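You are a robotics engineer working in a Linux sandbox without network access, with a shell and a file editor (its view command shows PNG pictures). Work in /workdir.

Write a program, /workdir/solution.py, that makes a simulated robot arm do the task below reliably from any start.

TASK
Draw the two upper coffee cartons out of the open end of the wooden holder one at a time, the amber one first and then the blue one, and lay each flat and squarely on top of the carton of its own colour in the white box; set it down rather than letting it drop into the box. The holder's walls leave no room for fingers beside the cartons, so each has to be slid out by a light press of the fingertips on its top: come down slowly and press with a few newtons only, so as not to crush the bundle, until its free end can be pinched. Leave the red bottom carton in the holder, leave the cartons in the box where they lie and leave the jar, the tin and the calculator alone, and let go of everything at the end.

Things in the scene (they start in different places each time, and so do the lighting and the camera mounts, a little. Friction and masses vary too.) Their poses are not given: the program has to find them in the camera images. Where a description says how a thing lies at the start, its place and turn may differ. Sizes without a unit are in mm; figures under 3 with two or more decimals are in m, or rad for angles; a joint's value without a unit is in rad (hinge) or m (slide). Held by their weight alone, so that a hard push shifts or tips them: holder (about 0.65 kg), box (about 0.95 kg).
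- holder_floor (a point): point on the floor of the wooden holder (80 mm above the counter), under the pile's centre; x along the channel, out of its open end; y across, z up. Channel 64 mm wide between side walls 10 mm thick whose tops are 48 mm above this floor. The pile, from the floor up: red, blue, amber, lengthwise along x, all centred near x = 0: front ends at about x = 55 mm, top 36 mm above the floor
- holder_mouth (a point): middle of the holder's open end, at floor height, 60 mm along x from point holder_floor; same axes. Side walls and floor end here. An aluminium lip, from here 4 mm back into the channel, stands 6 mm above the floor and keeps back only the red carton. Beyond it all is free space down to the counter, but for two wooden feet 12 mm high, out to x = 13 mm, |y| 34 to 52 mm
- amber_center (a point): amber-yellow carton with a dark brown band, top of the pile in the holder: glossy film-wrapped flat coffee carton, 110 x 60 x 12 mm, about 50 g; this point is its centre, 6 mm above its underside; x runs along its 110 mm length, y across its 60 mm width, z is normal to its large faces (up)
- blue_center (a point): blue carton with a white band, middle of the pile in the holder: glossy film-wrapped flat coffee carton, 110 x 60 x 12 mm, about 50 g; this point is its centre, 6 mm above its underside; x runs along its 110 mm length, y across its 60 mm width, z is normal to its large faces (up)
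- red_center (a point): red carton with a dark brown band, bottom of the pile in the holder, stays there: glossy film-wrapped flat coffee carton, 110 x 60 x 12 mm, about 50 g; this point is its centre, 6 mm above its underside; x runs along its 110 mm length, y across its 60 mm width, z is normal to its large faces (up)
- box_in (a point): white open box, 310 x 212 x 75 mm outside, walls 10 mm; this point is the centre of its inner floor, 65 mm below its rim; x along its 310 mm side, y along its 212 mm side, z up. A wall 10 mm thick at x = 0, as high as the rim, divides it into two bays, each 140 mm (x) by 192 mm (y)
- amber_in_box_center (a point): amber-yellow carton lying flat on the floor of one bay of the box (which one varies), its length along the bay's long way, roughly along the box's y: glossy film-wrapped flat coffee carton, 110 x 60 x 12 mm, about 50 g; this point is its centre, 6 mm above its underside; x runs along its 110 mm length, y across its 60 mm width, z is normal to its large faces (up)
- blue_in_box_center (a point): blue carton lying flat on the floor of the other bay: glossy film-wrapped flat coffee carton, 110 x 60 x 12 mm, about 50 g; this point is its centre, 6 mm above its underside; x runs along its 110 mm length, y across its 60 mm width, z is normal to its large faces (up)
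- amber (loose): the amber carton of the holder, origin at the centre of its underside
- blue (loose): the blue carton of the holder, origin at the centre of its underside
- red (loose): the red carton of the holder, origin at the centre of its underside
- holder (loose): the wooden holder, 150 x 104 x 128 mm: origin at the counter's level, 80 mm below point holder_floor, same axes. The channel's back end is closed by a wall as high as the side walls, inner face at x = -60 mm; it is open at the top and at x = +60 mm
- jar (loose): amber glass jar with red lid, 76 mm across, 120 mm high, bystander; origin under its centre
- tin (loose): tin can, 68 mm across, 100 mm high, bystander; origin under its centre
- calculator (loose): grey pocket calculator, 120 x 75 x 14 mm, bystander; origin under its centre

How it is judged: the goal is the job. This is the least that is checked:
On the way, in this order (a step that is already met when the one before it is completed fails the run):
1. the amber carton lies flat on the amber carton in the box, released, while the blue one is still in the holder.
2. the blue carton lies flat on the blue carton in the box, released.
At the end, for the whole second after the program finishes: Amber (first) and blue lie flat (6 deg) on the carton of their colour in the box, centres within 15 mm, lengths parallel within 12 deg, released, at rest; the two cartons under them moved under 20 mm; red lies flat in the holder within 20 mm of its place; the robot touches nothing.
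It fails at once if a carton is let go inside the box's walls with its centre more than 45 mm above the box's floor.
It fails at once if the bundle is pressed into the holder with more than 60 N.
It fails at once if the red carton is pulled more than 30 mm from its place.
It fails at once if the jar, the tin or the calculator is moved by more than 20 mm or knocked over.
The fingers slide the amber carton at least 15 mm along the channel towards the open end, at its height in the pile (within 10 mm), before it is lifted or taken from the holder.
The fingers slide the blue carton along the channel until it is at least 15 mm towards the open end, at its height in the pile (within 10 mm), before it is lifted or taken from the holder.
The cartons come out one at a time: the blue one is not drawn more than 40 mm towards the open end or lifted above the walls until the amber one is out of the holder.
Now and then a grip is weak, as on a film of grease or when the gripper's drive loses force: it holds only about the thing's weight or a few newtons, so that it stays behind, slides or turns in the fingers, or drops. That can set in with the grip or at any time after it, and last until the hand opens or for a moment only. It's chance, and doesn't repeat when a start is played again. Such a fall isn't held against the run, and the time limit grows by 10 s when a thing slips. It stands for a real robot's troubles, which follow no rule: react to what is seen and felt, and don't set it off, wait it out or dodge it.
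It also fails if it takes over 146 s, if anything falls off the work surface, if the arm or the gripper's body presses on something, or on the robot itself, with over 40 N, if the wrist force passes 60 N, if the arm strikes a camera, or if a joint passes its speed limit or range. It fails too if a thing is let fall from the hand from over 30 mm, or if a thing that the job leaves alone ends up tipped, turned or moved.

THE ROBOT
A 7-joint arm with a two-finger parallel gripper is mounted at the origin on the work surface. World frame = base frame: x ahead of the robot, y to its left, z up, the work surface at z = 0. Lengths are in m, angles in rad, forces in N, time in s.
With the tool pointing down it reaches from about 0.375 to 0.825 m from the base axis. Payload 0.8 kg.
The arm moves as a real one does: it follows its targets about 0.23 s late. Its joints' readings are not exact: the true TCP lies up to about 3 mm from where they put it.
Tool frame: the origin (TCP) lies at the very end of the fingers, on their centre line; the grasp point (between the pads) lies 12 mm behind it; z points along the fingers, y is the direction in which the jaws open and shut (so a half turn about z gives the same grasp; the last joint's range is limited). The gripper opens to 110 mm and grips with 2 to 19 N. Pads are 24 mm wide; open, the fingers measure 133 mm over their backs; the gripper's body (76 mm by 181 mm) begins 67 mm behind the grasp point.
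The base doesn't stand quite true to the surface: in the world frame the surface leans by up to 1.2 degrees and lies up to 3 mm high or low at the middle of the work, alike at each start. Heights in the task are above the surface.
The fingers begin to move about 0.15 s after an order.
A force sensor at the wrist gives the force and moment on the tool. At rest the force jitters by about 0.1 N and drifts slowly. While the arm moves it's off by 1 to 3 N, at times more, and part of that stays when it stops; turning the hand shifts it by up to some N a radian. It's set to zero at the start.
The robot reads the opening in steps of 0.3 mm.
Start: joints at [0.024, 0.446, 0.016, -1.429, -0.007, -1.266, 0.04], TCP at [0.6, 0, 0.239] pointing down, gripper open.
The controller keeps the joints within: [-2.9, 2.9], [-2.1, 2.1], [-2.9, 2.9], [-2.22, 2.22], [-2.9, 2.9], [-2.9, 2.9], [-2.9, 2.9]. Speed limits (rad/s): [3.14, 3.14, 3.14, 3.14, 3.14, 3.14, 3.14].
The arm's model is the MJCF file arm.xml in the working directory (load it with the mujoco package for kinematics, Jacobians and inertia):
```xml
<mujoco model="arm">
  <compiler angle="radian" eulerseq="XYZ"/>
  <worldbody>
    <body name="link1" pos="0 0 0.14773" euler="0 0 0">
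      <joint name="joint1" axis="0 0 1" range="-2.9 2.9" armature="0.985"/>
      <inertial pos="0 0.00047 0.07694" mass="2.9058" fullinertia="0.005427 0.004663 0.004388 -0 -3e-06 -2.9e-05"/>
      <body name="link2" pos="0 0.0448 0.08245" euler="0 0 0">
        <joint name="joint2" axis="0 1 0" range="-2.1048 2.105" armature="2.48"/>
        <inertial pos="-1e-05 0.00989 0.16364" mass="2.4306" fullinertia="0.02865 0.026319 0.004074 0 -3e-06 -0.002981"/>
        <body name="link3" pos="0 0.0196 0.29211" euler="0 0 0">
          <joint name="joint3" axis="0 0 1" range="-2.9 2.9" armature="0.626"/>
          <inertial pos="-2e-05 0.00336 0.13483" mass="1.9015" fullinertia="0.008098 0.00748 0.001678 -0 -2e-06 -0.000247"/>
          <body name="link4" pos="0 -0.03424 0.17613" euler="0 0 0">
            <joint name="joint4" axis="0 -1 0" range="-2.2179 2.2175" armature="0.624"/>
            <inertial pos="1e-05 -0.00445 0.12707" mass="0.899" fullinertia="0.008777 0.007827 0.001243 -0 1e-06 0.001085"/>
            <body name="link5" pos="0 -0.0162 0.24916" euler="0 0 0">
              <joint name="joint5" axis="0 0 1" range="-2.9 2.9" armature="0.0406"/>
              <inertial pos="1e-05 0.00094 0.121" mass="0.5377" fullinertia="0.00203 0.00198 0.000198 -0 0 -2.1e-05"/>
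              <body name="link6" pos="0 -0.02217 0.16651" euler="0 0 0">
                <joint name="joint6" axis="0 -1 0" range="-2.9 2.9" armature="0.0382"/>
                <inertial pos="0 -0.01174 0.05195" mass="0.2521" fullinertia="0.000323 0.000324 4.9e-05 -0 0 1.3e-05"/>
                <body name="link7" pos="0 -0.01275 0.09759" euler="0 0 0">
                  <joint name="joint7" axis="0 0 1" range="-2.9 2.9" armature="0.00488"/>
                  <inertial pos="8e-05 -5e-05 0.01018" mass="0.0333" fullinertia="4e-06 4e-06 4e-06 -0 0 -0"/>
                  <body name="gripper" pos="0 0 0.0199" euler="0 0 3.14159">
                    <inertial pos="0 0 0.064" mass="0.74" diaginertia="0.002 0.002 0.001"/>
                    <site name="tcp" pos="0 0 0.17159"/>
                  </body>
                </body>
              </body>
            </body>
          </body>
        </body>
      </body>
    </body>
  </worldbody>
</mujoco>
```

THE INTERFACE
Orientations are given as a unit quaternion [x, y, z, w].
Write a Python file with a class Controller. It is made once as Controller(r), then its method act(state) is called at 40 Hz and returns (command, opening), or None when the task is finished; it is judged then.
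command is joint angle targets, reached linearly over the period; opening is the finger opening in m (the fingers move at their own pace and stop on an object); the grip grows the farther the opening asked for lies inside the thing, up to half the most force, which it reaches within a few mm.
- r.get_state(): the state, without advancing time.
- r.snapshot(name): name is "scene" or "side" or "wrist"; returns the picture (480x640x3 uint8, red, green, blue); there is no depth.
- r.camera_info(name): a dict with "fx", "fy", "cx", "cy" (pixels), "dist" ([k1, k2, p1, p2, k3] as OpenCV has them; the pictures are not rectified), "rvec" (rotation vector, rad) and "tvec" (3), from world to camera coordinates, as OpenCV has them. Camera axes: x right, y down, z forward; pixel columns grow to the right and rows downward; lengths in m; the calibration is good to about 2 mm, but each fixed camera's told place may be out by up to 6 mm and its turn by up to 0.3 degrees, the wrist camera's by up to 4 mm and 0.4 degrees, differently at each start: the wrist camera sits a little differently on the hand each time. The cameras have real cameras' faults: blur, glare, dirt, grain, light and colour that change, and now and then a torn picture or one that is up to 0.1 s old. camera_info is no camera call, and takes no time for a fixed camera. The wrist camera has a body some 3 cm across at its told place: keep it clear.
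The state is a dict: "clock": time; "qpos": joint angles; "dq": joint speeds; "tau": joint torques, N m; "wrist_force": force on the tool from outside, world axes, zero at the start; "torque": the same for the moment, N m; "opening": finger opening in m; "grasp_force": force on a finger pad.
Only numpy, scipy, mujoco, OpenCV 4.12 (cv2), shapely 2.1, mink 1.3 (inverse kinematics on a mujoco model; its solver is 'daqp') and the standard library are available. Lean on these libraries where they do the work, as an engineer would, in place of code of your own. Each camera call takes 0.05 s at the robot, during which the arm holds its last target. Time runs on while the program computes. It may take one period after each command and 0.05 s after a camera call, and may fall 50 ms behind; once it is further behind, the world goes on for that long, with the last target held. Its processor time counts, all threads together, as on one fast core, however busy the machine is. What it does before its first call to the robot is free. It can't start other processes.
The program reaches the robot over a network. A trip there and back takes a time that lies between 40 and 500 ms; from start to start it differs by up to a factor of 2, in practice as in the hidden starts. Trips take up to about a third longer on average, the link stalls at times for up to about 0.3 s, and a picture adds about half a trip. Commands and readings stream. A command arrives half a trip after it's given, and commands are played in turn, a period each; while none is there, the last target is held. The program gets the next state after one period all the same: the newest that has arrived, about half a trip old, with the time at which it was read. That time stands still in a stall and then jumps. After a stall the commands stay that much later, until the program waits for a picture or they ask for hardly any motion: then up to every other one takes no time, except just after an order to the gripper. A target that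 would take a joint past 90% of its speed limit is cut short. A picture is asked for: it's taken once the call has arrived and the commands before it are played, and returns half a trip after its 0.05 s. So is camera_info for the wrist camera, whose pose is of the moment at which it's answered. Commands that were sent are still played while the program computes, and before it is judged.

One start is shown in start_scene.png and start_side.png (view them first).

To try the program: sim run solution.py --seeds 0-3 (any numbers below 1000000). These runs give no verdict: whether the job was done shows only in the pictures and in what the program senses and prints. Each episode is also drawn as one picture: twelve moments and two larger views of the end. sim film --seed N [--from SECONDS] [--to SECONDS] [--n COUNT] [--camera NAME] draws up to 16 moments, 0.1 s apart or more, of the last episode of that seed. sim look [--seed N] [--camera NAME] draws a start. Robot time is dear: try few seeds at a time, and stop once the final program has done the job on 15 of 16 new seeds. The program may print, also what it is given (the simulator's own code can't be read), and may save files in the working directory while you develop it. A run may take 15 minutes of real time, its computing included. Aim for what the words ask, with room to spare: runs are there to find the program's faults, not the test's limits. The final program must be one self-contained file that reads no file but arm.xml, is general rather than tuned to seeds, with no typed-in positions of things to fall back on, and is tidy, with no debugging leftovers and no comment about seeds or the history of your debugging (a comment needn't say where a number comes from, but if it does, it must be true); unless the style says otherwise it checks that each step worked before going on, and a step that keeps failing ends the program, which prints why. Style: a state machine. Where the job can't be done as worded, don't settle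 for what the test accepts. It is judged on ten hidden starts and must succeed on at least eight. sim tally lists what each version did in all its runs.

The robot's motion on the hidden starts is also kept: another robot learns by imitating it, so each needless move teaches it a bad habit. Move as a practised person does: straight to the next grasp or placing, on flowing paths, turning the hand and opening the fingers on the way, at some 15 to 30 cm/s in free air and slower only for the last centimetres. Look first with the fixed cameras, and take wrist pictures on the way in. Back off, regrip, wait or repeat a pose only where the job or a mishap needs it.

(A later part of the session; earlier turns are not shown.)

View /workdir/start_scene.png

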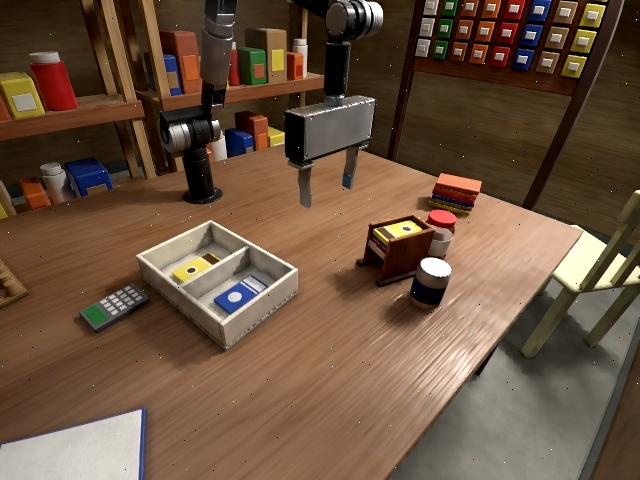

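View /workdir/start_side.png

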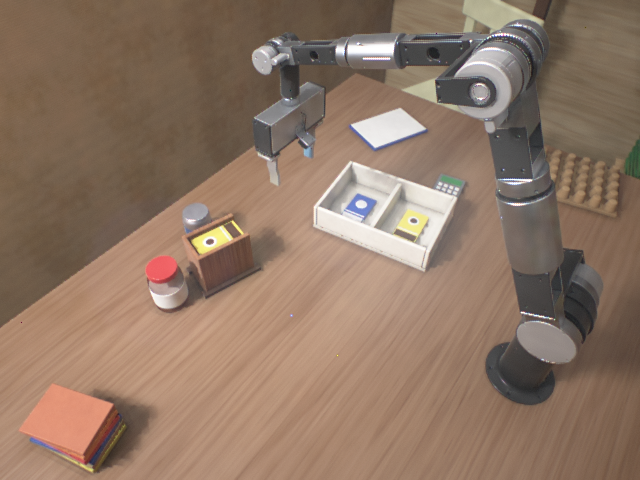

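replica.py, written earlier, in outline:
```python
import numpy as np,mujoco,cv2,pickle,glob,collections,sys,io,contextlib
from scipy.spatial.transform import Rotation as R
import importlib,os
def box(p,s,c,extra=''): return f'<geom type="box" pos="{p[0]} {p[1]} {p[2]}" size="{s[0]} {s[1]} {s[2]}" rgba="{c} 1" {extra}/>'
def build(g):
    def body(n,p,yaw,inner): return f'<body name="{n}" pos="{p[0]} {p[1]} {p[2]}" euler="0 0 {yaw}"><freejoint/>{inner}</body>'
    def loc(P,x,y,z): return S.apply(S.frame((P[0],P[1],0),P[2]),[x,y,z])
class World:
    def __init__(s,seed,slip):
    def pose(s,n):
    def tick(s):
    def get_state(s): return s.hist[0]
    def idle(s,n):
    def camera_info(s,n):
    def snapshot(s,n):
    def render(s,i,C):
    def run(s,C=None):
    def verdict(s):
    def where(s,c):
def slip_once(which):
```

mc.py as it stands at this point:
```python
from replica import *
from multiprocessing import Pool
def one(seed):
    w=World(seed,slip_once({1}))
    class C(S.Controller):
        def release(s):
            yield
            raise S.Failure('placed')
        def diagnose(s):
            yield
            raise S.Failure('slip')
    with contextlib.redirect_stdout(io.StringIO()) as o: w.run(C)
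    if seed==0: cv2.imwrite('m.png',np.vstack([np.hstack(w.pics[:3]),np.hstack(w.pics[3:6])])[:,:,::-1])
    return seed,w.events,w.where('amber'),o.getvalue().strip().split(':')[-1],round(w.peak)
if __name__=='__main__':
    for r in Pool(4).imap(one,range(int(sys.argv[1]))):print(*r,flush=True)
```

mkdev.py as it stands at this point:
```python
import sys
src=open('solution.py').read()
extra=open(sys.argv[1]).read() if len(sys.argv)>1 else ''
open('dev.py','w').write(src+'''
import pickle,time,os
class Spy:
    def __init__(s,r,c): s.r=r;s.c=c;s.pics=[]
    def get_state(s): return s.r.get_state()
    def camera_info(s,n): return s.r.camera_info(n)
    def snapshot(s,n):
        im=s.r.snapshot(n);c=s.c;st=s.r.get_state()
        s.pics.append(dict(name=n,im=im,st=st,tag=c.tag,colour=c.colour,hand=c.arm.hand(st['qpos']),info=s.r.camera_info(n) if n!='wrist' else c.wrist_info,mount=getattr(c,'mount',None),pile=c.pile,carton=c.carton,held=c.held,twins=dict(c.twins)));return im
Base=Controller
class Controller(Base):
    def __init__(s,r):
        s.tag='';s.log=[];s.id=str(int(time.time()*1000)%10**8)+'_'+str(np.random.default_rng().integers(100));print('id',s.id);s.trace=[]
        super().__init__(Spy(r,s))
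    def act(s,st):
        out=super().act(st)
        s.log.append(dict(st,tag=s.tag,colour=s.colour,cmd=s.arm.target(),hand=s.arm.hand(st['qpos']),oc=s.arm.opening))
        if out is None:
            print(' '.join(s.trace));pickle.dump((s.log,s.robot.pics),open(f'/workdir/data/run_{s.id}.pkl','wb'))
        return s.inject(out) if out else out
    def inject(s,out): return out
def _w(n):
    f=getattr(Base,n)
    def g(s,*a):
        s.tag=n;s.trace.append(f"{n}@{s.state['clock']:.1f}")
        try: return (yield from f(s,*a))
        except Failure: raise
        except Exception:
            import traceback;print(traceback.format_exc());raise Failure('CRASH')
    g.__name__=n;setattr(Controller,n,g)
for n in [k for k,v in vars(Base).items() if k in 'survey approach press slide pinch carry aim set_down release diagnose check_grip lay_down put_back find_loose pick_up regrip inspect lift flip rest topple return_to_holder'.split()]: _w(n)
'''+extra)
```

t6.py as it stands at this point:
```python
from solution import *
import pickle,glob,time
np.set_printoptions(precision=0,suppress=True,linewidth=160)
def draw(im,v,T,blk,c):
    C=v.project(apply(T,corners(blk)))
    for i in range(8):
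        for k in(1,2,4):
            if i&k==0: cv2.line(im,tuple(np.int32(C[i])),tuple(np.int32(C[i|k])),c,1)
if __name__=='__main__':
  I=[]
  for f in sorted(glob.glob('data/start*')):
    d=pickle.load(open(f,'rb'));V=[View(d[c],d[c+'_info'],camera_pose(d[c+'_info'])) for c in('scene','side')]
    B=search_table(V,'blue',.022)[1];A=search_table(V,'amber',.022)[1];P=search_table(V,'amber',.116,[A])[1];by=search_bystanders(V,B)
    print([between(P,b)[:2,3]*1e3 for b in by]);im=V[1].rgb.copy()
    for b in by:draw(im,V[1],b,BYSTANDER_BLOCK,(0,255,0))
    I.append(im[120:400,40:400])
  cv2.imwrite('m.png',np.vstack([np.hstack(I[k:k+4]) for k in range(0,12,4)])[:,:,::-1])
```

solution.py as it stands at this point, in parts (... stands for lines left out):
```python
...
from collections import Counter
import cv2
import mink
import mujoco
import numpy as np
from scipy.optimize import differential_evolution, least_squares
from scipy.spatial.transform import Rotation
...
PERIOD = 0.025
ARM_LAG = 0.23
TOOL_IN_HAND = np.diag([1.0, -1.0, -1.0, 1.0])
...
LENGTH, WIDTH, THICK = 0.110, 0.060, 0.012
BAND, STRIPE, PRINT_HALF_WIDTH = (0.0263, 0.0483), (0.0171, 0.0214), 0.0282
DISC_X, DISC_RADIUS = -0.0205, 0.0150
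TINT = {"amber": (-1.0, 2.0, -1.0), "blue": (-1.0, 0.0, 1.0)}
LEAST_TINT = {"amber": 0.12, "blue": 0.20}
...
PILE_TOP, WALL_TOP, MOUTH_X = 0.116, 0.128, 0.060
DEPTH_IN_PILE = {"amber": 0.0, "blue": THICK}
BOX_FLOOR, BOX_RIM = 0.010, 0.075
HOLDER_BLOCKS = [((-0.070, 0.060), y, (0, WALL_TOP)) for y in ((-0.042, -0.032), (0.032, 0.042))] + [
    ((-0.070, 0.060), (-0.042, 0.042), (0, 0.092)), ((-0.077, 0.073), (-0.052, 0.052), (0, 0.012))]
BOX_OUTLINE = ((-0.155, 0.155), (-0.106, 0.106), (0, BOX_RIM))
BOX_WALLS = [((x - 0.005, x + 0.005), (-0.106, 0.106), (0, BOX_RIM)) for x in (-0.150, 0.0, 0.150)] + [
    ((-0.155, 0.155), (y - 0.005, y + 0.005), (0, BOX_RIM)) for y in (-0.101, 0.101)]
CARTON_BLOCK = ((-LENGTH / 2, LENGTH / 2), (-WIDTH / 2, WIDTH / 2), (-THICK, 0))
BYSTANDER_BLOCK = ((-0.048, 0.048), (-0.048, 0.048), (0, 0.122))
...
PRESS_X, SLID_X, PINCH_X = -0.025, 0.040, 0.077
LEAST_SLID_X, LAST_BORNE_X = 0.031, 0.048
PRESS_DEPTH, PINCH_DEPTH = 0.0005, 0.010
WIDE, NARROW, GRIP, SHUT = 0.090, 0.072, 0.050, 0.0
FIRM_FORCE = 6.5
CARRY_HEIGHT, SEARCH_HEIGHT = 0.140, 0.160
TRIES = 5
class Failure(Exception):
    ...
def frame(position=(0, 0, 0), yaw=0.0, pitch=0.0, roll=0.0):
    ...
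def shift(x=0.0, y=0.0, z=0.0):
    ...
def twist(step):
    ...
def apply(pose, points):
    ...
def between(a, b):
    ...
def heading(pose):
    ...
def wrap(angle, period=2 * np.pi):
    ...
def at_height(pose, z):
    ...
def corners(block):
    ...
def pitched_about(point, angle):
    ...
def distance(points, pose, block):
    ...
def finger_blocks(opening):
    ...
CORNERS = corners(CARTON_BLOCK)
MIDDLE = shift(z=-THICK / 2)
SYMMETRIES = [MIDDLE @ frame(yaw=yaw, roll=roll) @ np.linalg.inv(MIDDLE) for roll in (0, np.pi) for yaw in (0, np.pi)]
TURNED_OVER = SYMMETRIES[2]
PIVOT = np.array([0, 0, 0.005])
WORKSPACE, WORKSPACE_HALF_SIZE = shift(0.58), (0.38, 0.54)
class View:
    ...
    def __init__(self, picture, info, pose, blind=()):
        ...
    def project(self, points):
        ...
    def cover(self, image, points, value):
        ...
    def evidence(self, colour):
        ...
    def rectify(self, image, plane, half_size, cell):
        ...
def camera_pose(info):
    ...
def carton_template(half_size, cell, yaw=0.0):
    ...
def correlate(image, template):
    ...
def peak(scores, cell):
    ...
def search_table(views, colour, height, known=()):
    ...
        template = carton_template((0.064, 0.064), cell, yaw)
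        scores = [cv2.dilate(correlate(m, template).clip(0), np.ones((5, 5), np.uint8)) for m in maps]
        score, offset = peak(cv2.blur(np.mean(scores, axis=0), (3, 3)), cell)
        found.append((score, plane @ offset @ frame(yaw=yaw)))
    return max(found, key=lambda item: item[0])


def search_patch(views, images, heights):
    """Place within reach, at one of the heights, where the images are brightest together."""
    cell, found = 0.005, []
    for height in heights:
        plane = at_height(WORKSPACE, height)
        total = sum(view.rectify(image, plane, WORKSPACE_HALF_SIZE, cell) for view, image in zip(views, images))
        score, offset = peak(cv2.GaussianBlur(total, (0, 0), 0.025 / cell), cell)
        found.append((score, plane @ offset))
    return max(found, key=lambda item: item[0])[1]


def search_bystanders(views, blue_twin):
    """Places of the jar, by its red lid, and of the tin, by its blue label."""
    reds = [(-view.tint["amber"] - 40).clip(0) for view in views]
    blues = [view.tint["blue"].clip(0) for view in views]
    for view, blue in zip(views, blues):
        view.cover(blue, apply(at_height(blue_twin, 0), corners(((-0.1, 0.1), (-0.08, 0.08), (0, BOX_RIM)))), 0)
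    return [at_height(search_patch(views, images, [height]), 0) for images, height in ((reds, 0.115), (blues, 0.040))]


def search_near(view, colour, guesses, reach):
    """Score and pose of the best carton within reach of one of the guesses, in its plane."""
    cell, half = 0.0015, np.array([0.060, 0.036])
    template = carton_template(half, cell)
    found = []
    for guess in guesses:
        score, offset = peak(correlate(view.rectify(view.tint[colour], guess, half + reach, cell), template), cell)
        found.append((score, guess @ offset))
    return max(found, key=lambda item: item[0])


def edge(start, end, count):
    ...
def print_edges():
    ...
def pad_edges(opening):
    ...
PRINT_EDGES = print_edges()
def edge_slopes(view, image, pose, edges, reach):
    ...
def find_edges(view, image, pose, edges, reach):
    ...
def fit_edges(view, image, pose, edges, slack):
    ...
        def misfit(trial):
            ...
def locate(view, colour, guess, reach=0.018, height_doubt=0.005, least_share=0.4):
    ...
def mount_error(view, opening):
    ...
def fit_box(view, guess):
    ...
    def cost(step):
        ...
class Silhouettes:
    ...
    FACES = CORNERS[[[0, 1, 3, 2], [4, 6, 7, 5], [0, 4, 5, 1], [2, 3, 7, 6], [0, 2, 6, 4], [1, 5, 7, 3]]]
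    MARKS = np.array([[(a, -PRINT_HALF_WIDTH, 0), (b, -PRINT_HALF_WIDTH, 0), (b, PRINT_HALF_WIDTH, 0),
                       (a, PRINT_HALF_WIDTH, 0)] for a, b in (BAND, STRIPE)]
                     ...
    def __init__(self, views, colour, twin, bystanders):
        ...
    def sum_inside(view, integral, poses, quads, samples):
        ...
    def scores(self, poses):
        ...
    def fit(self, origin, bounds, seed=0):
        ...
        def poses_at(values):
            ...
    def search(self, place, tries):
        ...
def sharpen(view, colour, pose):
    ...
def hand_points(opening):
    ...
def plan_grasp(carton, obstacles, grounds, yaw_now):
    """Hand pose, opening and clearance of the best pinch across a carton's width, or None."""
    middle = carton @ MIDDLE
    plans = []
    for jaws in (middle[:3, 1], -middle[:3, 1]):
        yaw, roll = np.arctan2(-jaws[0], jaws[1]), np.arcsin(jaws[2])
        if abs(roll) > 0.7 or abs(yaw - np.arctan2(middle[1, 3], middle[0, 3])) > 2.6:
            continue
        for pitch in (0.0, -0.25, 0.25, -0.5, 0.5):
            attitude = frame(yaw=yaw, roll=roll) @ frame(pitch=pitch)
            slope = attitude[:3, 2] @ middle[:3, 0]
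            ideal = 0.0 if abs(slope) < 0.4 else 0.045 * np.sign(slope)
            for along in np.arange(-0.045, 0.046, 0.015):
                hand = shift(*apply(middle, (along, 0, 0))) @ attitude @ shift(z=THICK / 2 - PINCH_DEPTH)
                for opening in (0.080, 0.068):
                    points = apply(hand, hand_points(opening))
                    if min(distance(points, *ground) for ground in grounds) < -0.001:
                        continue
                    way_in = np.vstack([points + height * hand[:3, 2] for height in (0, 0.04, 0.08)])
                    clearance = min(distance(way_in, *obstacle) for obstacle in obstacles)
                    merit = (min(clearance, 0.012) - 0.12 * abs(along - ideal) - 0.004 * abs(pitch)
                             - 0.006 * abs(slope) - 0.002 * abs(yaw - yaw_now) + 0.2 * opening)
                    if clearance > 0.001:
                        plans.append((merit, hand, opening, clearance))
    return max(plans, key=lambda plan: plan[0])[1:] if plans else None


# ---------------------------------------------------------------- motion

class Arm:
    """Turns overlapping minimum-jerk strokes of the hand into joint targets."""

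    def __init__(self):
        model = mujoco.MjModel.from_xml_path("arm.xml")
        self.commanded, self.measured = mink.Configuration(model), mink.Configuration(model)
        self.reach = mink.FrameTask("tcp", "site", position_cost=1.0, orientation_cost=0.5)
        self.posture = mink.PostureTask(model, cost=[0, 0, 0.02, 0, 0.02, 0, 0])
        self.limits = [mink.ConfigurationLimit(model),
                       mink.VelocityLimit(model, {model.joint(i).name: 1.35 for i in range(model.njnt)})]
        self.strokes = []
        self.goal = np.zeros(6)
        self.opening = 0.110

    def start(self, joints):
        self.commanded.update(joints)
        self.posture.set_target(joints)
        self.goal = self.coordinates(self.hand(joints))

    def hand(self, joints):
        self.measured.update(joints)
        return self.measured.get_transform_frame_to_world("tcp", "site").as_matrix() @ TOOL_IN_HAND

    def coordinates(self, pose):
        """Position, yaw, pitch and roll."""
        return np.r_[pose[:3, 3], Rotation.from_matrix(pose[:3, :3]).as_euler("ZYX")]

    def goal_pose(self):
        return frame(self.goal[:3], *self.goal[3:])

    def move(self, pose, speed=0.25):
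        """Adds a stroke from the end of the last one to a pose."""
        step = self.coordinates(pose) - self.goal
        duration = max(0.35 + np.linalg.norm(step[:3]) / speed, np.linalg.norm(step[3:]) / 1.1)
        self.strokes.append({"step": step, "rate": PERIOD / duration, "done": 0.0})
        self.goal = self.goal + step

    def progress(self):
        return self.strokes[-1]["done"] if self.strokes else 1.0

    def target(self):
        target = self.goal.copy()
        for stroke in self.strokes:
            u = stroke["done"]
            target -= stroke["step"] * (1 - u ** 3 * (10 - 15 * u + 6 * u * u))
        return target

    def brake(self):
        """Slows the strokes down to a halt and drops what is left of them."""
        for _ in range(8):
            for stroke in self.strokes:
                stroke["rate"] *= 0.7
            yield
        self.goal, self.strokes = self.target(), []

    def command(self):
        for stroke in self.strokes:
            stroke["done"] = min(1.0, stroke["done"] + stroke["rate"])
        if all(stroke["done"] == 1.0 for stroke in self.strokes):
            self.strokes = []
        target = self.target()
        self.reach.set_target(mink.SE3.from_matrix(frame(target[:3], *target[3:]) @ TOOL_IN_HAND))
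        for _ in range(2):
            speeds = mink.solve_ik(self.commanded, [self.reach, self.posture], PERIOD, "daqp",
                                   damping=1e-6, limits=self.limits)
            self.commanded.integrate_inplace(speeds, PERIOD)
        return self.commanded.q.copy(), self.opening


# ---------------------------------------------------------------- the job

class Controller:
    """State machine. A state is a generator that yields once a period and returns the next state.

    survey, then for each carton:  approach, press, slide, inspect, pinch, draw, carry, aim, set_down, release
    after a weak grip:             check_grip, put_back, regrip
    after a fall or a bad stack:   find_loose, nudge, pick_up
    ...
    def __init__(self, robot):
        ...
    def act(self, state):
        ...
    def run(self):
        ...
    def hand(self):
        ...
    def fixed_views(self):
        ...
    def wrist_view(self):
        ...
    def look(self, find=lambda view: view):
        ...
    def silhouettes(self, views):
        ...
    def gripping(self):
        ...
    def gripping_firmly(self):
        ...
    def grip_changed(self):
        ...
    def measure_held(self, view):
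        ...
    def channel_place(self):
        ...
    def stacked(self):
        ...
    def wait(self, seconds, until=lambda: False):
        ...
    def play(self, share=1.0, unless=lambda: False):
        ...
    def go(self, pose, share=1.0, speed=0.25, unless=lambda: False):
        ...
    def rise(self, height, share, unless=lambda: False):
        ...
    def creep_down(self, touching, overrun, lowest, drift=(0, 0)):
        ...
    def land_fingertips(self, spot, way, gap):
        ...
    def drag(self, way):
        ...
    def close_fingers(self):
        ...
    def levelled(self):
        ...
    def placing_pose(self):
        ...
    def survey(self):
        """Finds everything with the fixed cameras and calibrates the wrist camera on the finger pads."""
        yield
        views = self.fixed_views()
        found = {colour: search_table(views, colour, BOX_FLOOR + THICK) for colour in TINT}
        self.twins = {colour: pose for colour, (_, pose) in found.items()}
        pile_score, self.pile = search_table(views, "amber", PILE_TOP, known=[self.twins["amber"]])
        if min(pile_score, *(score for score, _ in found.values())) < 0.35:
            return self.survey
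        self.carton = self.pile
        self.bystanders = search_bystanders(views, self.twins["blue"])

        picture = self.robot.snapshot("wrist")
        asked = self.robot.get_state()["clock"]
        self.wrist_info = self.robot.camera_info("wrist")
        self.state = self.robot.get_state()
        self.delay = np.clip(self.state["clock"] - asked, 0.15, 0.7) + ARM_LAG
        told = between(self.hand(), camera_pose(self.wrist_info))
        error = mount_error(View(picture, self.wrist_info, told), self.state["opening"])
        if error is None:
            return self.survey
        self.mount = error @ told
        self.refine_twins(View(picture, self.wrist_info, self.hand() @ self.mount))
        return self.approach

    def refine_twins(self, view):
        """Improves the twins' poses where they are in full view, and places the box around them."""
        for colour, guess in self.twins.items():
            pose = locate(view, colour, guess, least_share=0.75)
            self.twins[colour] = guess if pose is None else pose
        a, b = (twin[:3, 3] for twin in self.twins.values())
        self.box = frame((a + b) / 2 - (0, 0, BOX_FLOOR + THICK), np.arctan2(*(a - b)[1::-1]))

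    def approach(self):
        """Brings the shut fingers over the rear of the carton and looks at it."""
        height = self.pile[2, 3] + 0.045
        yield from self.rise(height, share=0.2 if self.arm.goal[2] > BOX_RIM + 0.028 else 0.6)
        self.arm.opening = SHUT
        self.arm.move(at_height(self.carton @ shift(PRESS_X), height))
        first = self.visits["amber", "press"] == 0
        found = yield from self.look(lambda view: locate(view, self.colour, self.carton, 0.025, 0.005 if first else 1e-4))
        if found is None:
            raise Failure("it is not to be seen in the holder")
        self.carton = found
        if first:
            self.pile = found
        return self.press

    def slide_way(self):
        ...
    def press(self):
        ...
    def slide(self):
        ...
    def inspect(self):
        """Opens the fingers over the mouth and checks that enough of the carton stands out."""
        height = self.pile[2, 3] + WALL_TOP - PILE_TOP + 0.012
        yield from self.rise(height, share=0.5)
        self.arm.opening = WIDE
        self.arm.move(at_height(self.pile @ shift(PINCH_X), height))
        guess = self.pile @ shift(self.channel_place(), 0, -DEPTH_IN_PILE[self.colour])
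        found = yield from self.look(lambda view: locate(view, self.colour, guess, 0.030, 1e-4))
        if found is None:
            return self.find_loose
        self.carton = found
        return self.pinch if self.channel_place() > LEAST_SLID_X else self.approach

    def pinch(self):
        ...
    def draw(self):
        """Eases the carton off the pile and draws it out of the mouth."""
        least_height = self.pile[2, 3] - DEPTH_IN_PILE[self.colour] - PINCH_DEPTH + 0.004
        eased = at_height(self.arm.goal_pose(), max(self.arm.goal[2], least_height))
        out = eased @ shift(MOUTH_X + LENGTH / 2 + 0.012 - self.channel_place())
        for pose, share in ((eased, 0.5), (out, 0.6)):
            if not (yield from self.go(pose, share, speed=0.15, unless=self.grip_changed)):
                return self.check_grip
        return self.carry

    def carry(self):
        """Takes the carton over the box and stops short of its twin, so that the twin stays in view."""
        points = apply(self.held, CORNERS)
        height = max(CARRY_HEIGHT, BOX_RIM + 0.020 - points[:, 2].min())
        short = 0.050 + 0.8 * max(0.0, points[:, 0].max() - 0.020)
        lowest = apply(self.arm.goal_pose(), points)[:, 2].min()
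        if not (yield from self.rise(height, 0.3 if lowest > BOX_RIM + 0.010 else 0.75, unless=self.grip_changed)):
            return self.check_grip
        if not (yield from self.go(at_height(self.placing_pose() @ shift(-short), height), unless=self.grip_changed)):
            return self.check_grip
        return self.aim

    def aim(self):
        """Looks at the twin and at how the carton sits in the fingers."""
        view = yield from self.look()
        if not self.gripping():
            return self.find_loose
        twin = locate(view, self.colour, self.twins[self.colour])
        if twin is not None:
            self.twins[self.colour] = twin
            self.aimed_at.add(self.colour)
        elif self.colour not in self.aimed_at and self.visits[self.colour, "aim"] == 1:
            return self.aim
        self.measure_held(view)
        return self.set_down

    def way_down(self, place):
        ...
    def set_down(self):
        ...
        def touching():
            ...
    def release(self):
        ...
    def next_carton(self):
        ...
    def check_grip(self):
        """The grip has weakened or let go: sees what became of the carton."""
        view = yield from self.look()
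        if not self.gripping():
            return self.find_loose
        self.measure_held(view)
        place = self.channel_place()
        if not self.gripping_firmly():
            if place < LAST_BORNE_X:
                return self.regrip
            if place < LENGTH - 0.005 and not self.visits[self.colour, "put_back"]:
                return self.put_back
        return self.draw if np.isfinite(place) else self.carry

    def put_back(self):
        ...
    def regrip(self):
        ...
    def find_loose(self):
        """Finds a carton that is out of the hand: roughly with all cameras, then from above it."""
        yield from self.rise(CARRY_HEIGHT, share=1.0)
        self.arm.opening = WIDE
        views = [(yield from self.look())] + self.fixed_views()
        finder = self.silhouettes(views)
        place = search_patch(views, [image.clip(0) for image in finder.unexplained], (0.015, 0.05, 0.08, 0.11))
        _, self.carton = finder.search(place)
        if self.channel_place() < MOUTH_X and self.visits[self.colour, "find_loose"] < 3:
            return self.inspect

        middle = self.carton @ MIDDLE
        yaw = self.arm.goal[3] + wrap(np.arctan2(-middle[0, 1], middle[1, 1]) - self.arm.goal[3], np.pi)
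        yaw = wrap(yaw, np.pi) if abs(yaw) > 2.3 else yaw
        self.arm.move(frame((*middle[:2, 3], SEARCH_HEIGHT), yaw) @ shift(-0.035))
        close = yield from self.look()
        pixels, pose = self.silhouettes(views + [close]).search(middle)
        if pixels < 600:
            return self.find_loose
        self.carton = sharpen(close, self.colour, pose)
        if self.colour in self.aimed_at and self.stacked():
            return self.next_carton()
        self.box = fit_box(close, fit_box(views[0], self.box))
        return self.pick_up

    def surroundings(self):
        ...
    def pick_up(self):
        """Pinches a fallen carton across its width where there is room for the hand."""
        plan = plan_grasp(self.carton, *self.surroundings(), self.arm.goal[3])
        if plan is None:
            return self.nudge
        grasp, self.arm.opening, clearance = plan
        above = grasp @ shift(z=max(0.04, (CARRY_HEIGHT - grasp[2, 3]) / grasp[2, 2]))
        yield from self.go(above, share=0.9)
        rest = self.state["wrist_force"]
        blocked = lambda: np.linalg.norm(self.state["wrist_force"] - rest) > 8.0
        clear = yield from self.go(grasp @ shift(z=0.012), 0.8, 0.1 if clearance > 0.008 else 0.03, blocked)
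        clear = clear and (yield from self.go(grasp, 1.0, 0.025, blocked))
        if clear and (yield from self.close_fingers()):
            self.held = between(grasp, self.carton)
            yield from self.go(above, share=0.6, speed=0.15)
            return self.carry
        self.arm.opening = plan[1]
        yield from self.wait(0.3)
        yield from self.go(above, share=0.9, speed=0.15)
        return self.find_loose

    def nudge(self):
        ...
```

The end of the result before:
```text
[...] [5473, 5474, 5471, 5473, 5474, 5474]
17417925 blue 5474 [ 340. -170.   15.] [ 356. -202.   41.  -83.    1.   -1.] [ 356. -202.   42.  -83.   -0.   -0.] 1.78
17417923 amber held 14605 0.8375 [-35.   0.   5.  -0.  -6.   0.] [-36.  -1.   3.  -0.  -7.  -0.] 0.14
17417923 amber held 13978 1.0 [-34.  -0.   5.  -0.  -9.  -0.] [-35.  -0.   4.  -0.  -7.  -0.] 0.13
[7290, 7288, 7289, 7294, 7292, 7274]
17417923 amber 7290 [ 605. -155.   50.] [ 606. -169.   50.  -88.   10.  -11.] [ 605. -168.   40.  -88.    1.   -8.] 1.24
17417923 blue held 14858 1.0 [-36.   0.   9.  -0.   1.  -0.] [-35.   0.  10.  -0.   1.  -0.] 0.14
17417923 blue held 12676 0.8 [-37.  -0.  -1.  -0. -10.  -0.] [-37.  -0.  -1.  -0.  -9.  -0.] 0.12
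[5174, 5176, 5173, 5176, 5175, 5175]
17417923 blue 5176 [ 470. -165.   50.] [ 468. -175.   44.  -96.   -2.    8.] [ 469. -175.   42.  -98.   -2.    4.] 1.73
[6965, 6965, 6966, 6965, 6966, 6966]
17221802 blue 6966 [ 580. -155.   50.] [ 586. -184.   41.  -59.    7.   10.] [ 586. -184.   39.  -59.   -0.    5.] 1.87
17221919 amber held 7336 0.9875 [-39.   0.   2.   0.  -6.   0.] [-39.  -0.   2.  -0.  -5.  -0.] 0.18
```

```bash
cd /workdir; python - <<'E'
s=open('solution.py').read()
def rep(a,b):
    global s
    assert a in s,a
    s=s.replace(a,b)
rep('''        total = sum(view.rectify(image, plane, WORKSPACE_HALF_SIZE, cell) for view, image in zip(views, images))
''','''        maps = [view.rectify(image, plane, WORKSPACE_HALF_SIZE, cell) for view, image in zip(views, images)]
        total = sum(cv2.morphologyEx(m, cv2.MORPH_OPEN, np.ones((size, size), np.uint8)) for m in maps)
''')
rep('''def search_patch(views, images, heights):
    """Place within reach, at one of the heights, where the images are brightest together."""
    cell, found = 0.005, []
''','''def search_patch(views, images, heights, least_width):
    """Place within reach, at one of the heights, where the images show the brightest patch together."""
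    cell, found = 0.005, []
    size = round(least_width / cell)
''')
a=s.index("    reds = [");b=s.index("def search_near")
s=s[:a]+'''    reds, blues = [], []
    for view in views:
        red, green, blue = cv2.split(np.float32(view.rgb))
        reds.append((np.minimum(red - green, red - 4 * green + 3 * blue) - 30).clip(0, 60))
        blues.append(((blue - red) / (blue + 20) + 0.05).clip(0, 0.2) * (green < 0.7 * np.percentile(green, 95)))
        view.cover(blues[-1], apply(box, corners(BOX_OUTLINE) * 1.1), 0)
    return [at_height(search_patch(views, images, [height], 0.035), 0) for images, height in ((reds, 0.115), (blues, 0.040))]


'''+s[b:]
rep("def search_bystanders(views, blue_twin):",'''def box_around(twins):
    """Rough pose of the box, from the cartons in its two bays."""
    a, b = (twin[:3, 3] for twin in twins.values())
    return frame((a + b) / 2 - (0, 0, BOX_FLOOR + THICK), np.arctan2(a[1] - b[1], a[0] - b[0]))


def search_bystanders(views, box):''')
rep('search_bystanders(views, self.twins["blue"])','search_bystanders(views, box_around(self.twins))')
a=s.index("        self.refine_twins(View");b=s.index("    def approach")
s=s[:a]+'''        view = View(picture, self.wrist_info, self.hand() @ self.mount)
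        for colour, guess in self.twins.items():
            pose = locate(view, colour, guess, least_share=0.75)
            self.twins[colour] = guess if pose is None else pose
        return self.approach

'''+s[b:]
rep("fit_box(views[0], self.box))","fit_box(views[0], box_around(self.twins)))")
rep("(0.015, 0.05, 0.08, 0.11))","(0.015, 0.05, 0.08, 0.11), 0.015)")
rep("finder.search(place)","finder.search(place, tries=1)");rep(".search(middle)",".search(middle, tries=2)")
rep("        if abs(roll) > 0.7 or","        roll = roll if abs(roll) > 0.1 else 0.0\n        if abs(roll) > 0.7 or")
open('solution.py','w').write(s)
E
sed -i "s/search_bystanders(V,B)/search_bystanders(V,box_around(dict(a=A,b=B)))/" t6.py; python t6.py
cat > mc.py <<'E'
from replica import *
from multiprocessing import Pool
import traceback
def slip_early(which):
    def f(g,n):
        if n not in which:return None
        return (round(g.uniform(0,2.6) if g.random()<.85 else g.uniform(2.6,4.5),2),99 if g.random()<.7 else round(g.uniform(.1,.6),2),round(g.uniform(1.5,5),1),round(float(np.exp(g.uniform(np.log(.1),np.log(1.7)))),2))
    return f
def one(seed,verbose=False):
    w=World(seed,slip_early({1+seed%2}));tr=[]
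    class C(S.Controller):pass
    def wr(n):
        f=getattr(S.Controller,n)
        def g(s):
            tr.append(n+(str(w.where(s.colour)).replace(' ','').replace("'",'') if n in('pick_up','find_loose','nudge') or (n=='set_down' and abs(s.levelled()[0])>.1) else ''))
            if verbose: print(f'{w.d.time:.1f}',n,w.where(s.colour),round(w.peak),round(w.bodypeak),'err',None if s.carton is None else (s.arm.coordinates(S.between(w.pose(s.colour),s.carton@S.MIDDLE))*[1e3,1e3,1e3,57,57,57]).round().tolist(),len(w.pics),file=sys.stderr)
            return (yield from f(s))
        g.__name__=n;setattr(C,n,g)
    for n in 'survey approach press slide inspect pinch draw carry aim set_down release check_grip put_back regrip find_loose pick_up nudge turn_over'.split():
        if hasattr(S.Controller,n):wr(n)
    with contextlib.redirect_stdout(io.StringIO()) as o:
        try:w.run(C)
        except Exception: print(traceback.format_exc())
    if verbose:
        I=w.pics+[w.pics[0]*0]*(-len(w.pics)%6);cv2.imwrite('m.png',cv2.resize(np.vstack([np.hstack(I[k:k+6]) for k in range(0,len(I),6)])[:,:,::-1],None,fx=.5,fy=.5,interpolation=cv2.INTER_AREA))
    t=' '.join(tr).replace('approach press slide inspect pinch draw','N').replace('carry aim set_down release','P').replace('survey ','')
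    return seed,w.verdict() or 'OK',[e[1] for e in w.events if e[1]],f'{w.d.time:.0f}s {w.peak:.0f}N',t,'' if 'Both' in o.getvalue() else o.getvalue().strip()
if __name__=='__main__':
    if len(sys.argv)==2 and ':' not in sys.argv[1] and ',' not in sys.argv[1]: print(*one(int(sys.argv[1]),True))
    else:
        for r in Pool(4).imap(one,range(*map(int,sys.argv[1].split(':'))) if ':' in sys.argv[1] else eval(sys.argv[1])):print(*r,flush=True)
E
export OMP_NUM_THREADS=1 OPENBLAS_NUM_THREADS=1 MALLOC_TRIM_THRESHOLD_=2000000000 MALLOC_MMAP_THRESHOLD_=2000000000; time python mc.py 0:40
```

View /workdir/m.png

```text
[array([-260.,   34.]), array([-156.,  206.])]
[array([ 28., 343.]), array([216., 315.])]
[array([ -2., 186.]), array([264., 226.])]
[array([-197.,  130.]), array([-86., 255.])]
[array([-195.,   30.]), array([-83., 208.])]
[array([-205.,   76.]), array([ 16., 175.])]
[array([-147.,  196.]), array([ 58., 156.])]
[array([-92., 277.]), array([ 65., 285.])]
[array([-201.,   69.]), array([ -5., 165.])]
[array([-140.,  195.]), array([ 95., 240.])]
[array([-164.,   94.]), array([ 35., 231.])]
[array([-200.,   88.]), array([-36., 297.])]
0 OK [(1.65, 99, 2.2, 1.11)] 60s 7N N carry check_grip carry aim aim set_down(hand,83,0,DOWN,148) release find_loose(box,0,0,up,27) pick_up(box,0,0,up,27) P N P 
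1 OK [(2.63, 99, 3.3, 0.46)] 49s 10N N P N carry check_grip find_loose(box,-37,0,up,60) pick_up(box,-37,0,up,60) carry aim set_down(hand,-8,0,up,143) release 
2 OK [(0.07, 0.12, 3.7, 0.34)] 42s 6N N check_grip draw P N P 
3 OK [(0.69, 99, 3.1, 0.93)] 46s 6N N P N check_grip put_back check_grip regrip inspect pinch draw P 
4 OK [(2.43, 0.24, 2.7, 0.16)] 54s 6N N carry aim find_loose(box,0,0,up,27) pick_up(box,0,0,up,27) P N P 
5 OK [(1.96, 99, 2.0, 1.15)] 56s 6N N P N carry aim aim set_down(hand,79,0,DOWN,95) check_grip P 
6 OK [(0.94, 99, 3.8, 0.53)] 47s 11N N carry check_grip find_loose(table,47,0,up,44) pick_up(table,47,0,up,44) carry aim set_down(hand,18,0,up,144) release N P 
7 OK [(0.32, 99, 4.7, 1.02)] 50s 6N N P N check_grip regrip inspect pinch draw P 
8 OK [(1.67, 99, 3.8, 0.11)] 50s 6N N carry check_grip find_loose(table,0,0,up,5) pick_up(table,0,0,up,5) P N P 
9 OK [(2.6, 99, 4.2, 0.37)] 49s 6N N P N carry aim find_loose(box,0,0,up,27) pick_up(box,0,0,up,27) P 
10 OK [(0.86, 99, 1.7, 0.7)] 47s 10N N carry check_grip find_loose(table,54,-1,up,49) pick_up(table,53,0,up,47) carry aim set_down(hand,25,0,up,143) release N P 
11 OK [(0.05, 0.39, 2.1, 0.13)] 44s 6N N P N check_grip draw P 
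12 OK [(2.45, 0.36, 2.1, 0.18)] 53s 10N N carry check_grip find_loose(table,43,0,up,42) pick_up(table,43,0,up,42) carry aim set_down(hand,15,0,up,144) release N P 
13 OK [(0.54, 99, 4.4, 0.3)] 47s 7N N P N check_grip put_back check_grip regrip inspect pinch draw P 
14 OK [(1.29, 0.35, 1.7, 0.36)] 47s 9N N carry check_grip find_loose(table,58,0,up,50) pick_up(table,58,0,up,50) carry aim set_down(hand,44,0,up,138) release N P 
15 OK [(2.01, 99, 4.1, 1.43)] 44s 5N N P N carry check_grip carry aim set_down(hand,62,0,up,132) release 
16 OK [(1.06, 99, 2.4, 0.88)] 65s 6N N carry check_grip carry aim aim set_down(hand,86,0,up,148) release find_loose(box,0,0,up,27) pick_up(box,0,0,up,27) P N P 
17 ['blue-facedown'] [(1.36, 0.46, 4.5, 1.1)] 64s 27N N P N carry check_grip carry aim set_down(hand,71,0,DOWN,150) release find_loose(box,0,0,DOWN,27) pick_up(box,0,0,DOWN,27) P find_loose(box,0,0,DOWN,27) 
18 OK [(4.02, 99, 2.3, 0.46)] 54s 6N N carry aim set_down check_grip find_loose(box,0,0,up,27) pick_up(box,0,0,up,27) P N P 
19 OK [(1.81, 99, 2.7, 0.19)] 52s 6N N P N carry check_grip find_loose(table,0,0,up,5) pick_up(table,0,0,up,5) P 
20 ['amber-facedown'] [(2.42, 99, 4.6, 0.12)] 60s 24N N carry check_grip find_loose(table,0,0,DOWN,5) pick_up(table,0,0,DOWN,5) P find_loose(box,0,0,DOWN,27) N P 
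21 OK [(4.01, 99, 3.1, 0.15)] 51s 6N N P N carry aim set_down check_grip find_loose(box,0,0,up,27) pick_up(box,0,0,up,27) P 
22 OK [(2.25, 99, 3.8, 0.1)] 49s 5N N carry aim find_loose(box,-33,0,up,57) pick_up(box,-33,0,up,57) P N P 
23 OK [(3.82, 99, 4.8, 1.11)] 46s 5N N P N carry aim set_down check_grip carry aim set_down(hand,64,0,up,148) release 
24 OK [(2.54, 99, 4.6, 1.41)] 51s 6N N carry aim set_down(hand,69,0,up,99) release find_loose(box,0,0,up,27) pick_up(box,0,0,up,27) P N P 
25 OK [(0.54, 99, 4.7, 0.42)] 47s 8N N P N check_grip put_back check_grip regrip inspect pinch draw P 
26 OK [(3.12, 99, 4.1, 0.16)] 52s 6N N carry aim set_down check_grip find_loose(box,0,0,up,27) pick_up(box,0,0,up,27) P N P 
27 OK [(1.58, 99, 1.9, 1.45)] 40s 6N N P N carry check_grip carry aim set_down(hand,71,0,up,131) release 
28 OK [(1.5, 0.26, 1.6, 0.3)] 52s 6N N carry check_grip find_loose(table,0,0,up,5) pick_up(table,0,0,up,5) P N P 
29 OK [(1.6, 99, 2.1, 0.47)] 54s 6N N P N carry check_grip find_loose(table,0,0,up,5) pick_up(table,0,0,up,5) P 
30 OK [(3.1, 0.27, 3.0, 1.16)] 48s 24N N carry aim set_down check_grip P N P 
31 OK [(3.53, 99, 4.8, 0.11)] 43s 5N N P N carry aim set_down check_grip find_loose(box,0,0,up,27) 
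32 OK [(2.09, 99, 3.3, 1.08)] 56s 6N N carry check_grip carry aim aim set_down(hand,81,0,DOWN,147) check_grip carry aim set_down(hand,28,0,up,149) release N P 
33 OK [(2.46, 99, 3.8, 0.9)] 53s 6N N P N carry aim find_loose(box,0,0,up,27) pick_up(box,0,0,up,27) P 
34 OK [(1.5, 99, 4.5, 0.46)] 55s 6N N carry check_grip find_loose(table,0,0,up,5) pick_up(table,0,0,up,5) P N P 
35 OK [(0.4, 0.36, 4.3, 0.1)] 38s 6N N P N check_grip draw P 
36 OK [(0.93, 99, 2.6, 0.54)] 46s 9N N carry check_grip find_loose(table,65,0,up,52) pick_up(table,65,0,up,52) carry aim set_down(hand,65,0,up,147) release N P 
37 OK [(3.39, 99, 1.9, 0.17)] 51s 6N N P N carry aim set_down check_grip find_loose(box,0,0,up,27) pick_up(box,0,0,up,27) P 
38 OK [(2.37, 99, 4.9, 1.21)] 68s 8N N carry aim aim set_down(hand,81,0,DOWN,95) check_grip carry aim set_down(hand,29,0,up,169) release find_loose(box,0,0,up,27) pick_up(box,0,0,up,27) P N P 
39 OK [(2.53, 0.11, 2.3, 0.28)] 42s 7N N P N carry aim set_down(hand,34,0,up,112) release 

real	6m1.781s
user	17m57.625s
sys	2m29.913s
```

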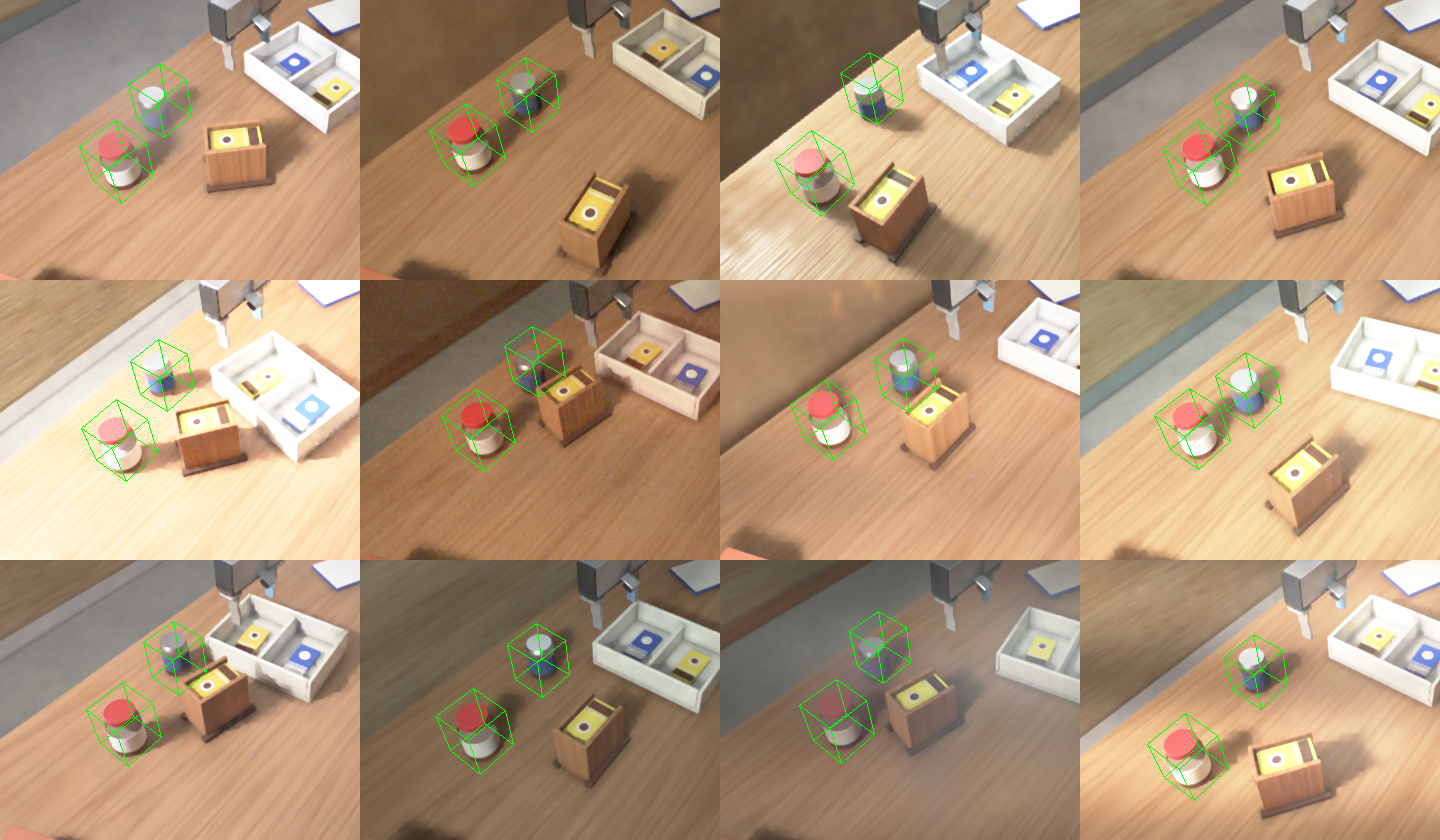

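```bash
cd /workdir; python - <<'E'
s=open('solution.py').read()
def rep(a,b):
    global s
    assert a in s,a
    s=s.replace(a,b)
rep('''        short = 0.050 + 0.8 * max(0.0, points[:, 0].max() - 0.020)
''','''        eye = self.mount[:3, 3]
        sight_depth = height + eye[2] - self.twins[self.colour][2, 3]
        hidden_to = np.max(eye[0] + (points[:, 0] - eye[0]) * sight_depth / (eye[2] - points[:, 2]))
        short = max(0.0, hidden_to + 0.045 - self.levelled()[1][0, 3])
''')
rep('''        twin = locate(view, self.colour, self.twins[self.colour])
''','''        self.measure_held(view)
        twin = locate(view, self.colour, self.twins[self.colour])
''')
rep('''            return self.aim
        self.measure_held(view)
''','''            return self.carry
''')
open('solution.py','w').write(s)
s=open('mkdev.py').read()
s=s.replace("'survey approach","'inspect draw nudge survey approach")
s=s.replace("s.tag=n;","s.tag=n;s.note(n);")
s=s.replace("    def inject(s,out)","""    def note(s,n):
        c=lambda T:(s.arm.coordinates(T)*[1e3,1e3,1e3,57.3,57.3,57.3]).round(1).tolist()
        if n=='pinch':s.trace.append('(x%.1f y%.1f)'%tuple(between(s.pile,s.carton)[:2,3]*1e3))
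        if n=='set_down':s.trace.append('(swing %.0f)'%np.degrees(s.levelled()[0]))
        if n in('pick_up','nudge'):s.trace.append(str(c(s.carton)))
    def next_carton(s):
        print(s.colour,'stack',(s.arm.coordinates(between(s.twins[s.colour],s.carton))*[1e3,1e3,1e3,57.3,57.3,57.3]).round(1).tolist());return super().next_carton()
    def inject(s,out)""")
open('mkdev.py','w').write(s)
E
cat > inj3.py <<'E'
class Controller(Controller):
    n=0;col=None
    def inject(s,out):
        if s.col!=s.colour: s.col=s.colour;s.n=0;s.at=int(np.random.default_rng().integers(15,85))
        if s.n or s.tag=='draw': s.n+=1
        if s.n==s.at: print('inject',s.colour,s.at)
        return (out[0],.066) if s.at<=s.n<s.at+10 else out
E
python mkdev.py inj3.py; sim run dev.py --seeds 20-23 | tee out.txt
```

```text
seed 20: ran (70.93 s, 12.35 s of it while the program computed)
  peaks (forces smoothed over 0.04 s; joint_speed as a share of its limit): {'wrist_N': 7.87, 'joint_speed': 0.71}
  printed:
    id 18946222_13
    inject amber 64
    Stopped at the amber carton: step 'find_loose' keeps failing.
    survey@0.0 approach@2.9 press@5.2 slide@7.2 inspect@8.4 (x41.4 y1.1) pinch@10.2 draw@11.7 carry@12.5 aim@13.8 find_loose@14.8 [471.3, -199.4, 39.0, 54.5, 25.4, 179.9] pick_up@19.0 find_loose@25.6 [468.7, -200.2, 48.7, 51.7, 28.3, 176.6] pick_up@30.1 find_loose@37.0 [468.3, -200.5, 49.8, 51.1, 28.0, 176.1] pick_up@41.4 find_loose@48.1 [468.7, -200.3, 48.3, 51.3, 28.1, 176.9] pick_up@53.0 find_loose@59.0 [469.0, -200.2, 48.6, 50.8, 27.9, 175.4] pick_up@63.3
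seed 21: ran (67.34 s, 13.14 s of it while the program computed)
  peaks (forces smoothed over 0.04 s; joint_speed as a share of its limit): {'wrist_N': 15.8, 'joint_speed': 0.72}
  printed:
    id 18946223_14
    inject amber 53
    Stopped at the amber carton: step 'find_loose' keeps failing.
    survey@0.0 approach@2.0 press@4.7 slide@8.1 inspect@9.2 (x41.2 y0.3) pinch@10.9 draw@12.3 carry@13.1 check_grip@14.3 find_loose@15.1 [647.0, 96.7, 131.8, -68.3, -5.0, 9.5] pick_up@19.6 find_loose@26.9 [640.9, 82.8, 121.8, 0.9, -26.4, 20.3] pick_up@31.0 find_loose@38.0 [643.0, 97.0, 121.3, 21.7, -10.5, -1.2] pick_up@42.3 [643.0, 97.0, 121.3, 21.7, -10.5, -1.2] nudge@42.3 find_loose@47.0 [647.1, 94.9, 131.6, 23.5, -13.6, -4.1] pick_up@51.4 find_loose@58.1 [651.2, 105.3, 116.4, -35.0, -7.2, 0.6] pick_up@62.3 [651.2, 105.3, 116.4, -35.0, -7.2, 0.6] nudge@62.3
seed 22: ran (61.59 s, 5.59 s of it while the program computed)
  peaks (forces smoothed over 0.04 s; joint_speed as a share of its limit): {'wrist_N': 9.54, 'joint_speed': 0.75}
  printed:
    id 18946226_63
    inject amber 79
    amber stack [-0.2, -0.9, 15.1, -180.0, 0.0, 0.0]
    inject blue 16
    blue stack [1.1, 0.6, 12.1, 0.2, -0.0, -0.0]
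    Both cartons are stacked in the box.
    survey@0.0 approach@2.0 press@4.5 slide@7.7 inspect@8.9 (x38.6 y-0.8) pinch@10.6 draw@12.1 carry@12.8 aim@14.1 find_loose@15.0 [663.5, -93.8, 38.0, -82.7, 0.3, 1.2] pick_up@19.1 carry@25.6 aim@26.1 (swing -1) set_down@27.0 release@29.2 approach@31.0 press@33.8 slide@35.9 inspect@37.1 (x41.3 y-0.2) pinch@38.8 draw@40.4 carry@41.1 check_grip@41.4 find_loose@42.3 inspect@43.7 (x43.2 y-1.1) pinch@47.4 draw@49.0 carry@49.8 aim@51.0 (swing 0) set_down@51.9 check_grip@52.3 carry@53.1 aim@53.5 (swing -6) set_down@54.4 release@58.1
seed 23: ran (78.44 s, 7.45 s of it while the program computed)
  peaks (forces smoothed over 0.04 s; joint_speed as a share of its limit): {'wrist_N': 19.62, 'joint_speed': 0.73}
  printed:
    id 18946222_57
    inject amber 45
    amber stack [-2.3, -0.9, 15.6, 179.8, 0.0, -0.0]
    inject blue 23
    blue stack [2.0, -0.9, 12.3, -179.5, 2.2, 0.3]
    Both cartons are stacked in the box.
    survey@0.0 approach@2.4 press@5.6 slide@9.5 inspect@10.6 (x40.3 y-1.4) pinch@12.4 draw@14.0 carry@14.8 check_grip@15.1 find_loose@16.1 [566.9, 98.0, 12.4, -115.2, 0.0, -2.4] pick_up@21.9 carry@29.1 aim@30.5 (swing -28) set_down@31.5 release@36.2 approach@38.1 press@41.5 slide@43.4 inspect@44.5 (x40.0 y-3.3) pinch@46.3 draw@48.0 carry@48.8 check_grip@49.3 find_loose@50.3 [528.0, 73.1, -1.7, 47.4, 37.1, 179.2] pick_up@55.2 carry@61.1 aim@62.5 (swing -13) set_down@63.4 release@68.8 find_loose@71.3
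seed 20 drawn, picture: /workdir/pics/film_28_20.png
seed 21 drawn, picture: /workdir/pics/film_28_21.png
seed 22 drawn, picture: /workdir/pics/film_28_22.png
seed 23 drawn, picture: /workdir/pics/film_28_23.png
4 run
```

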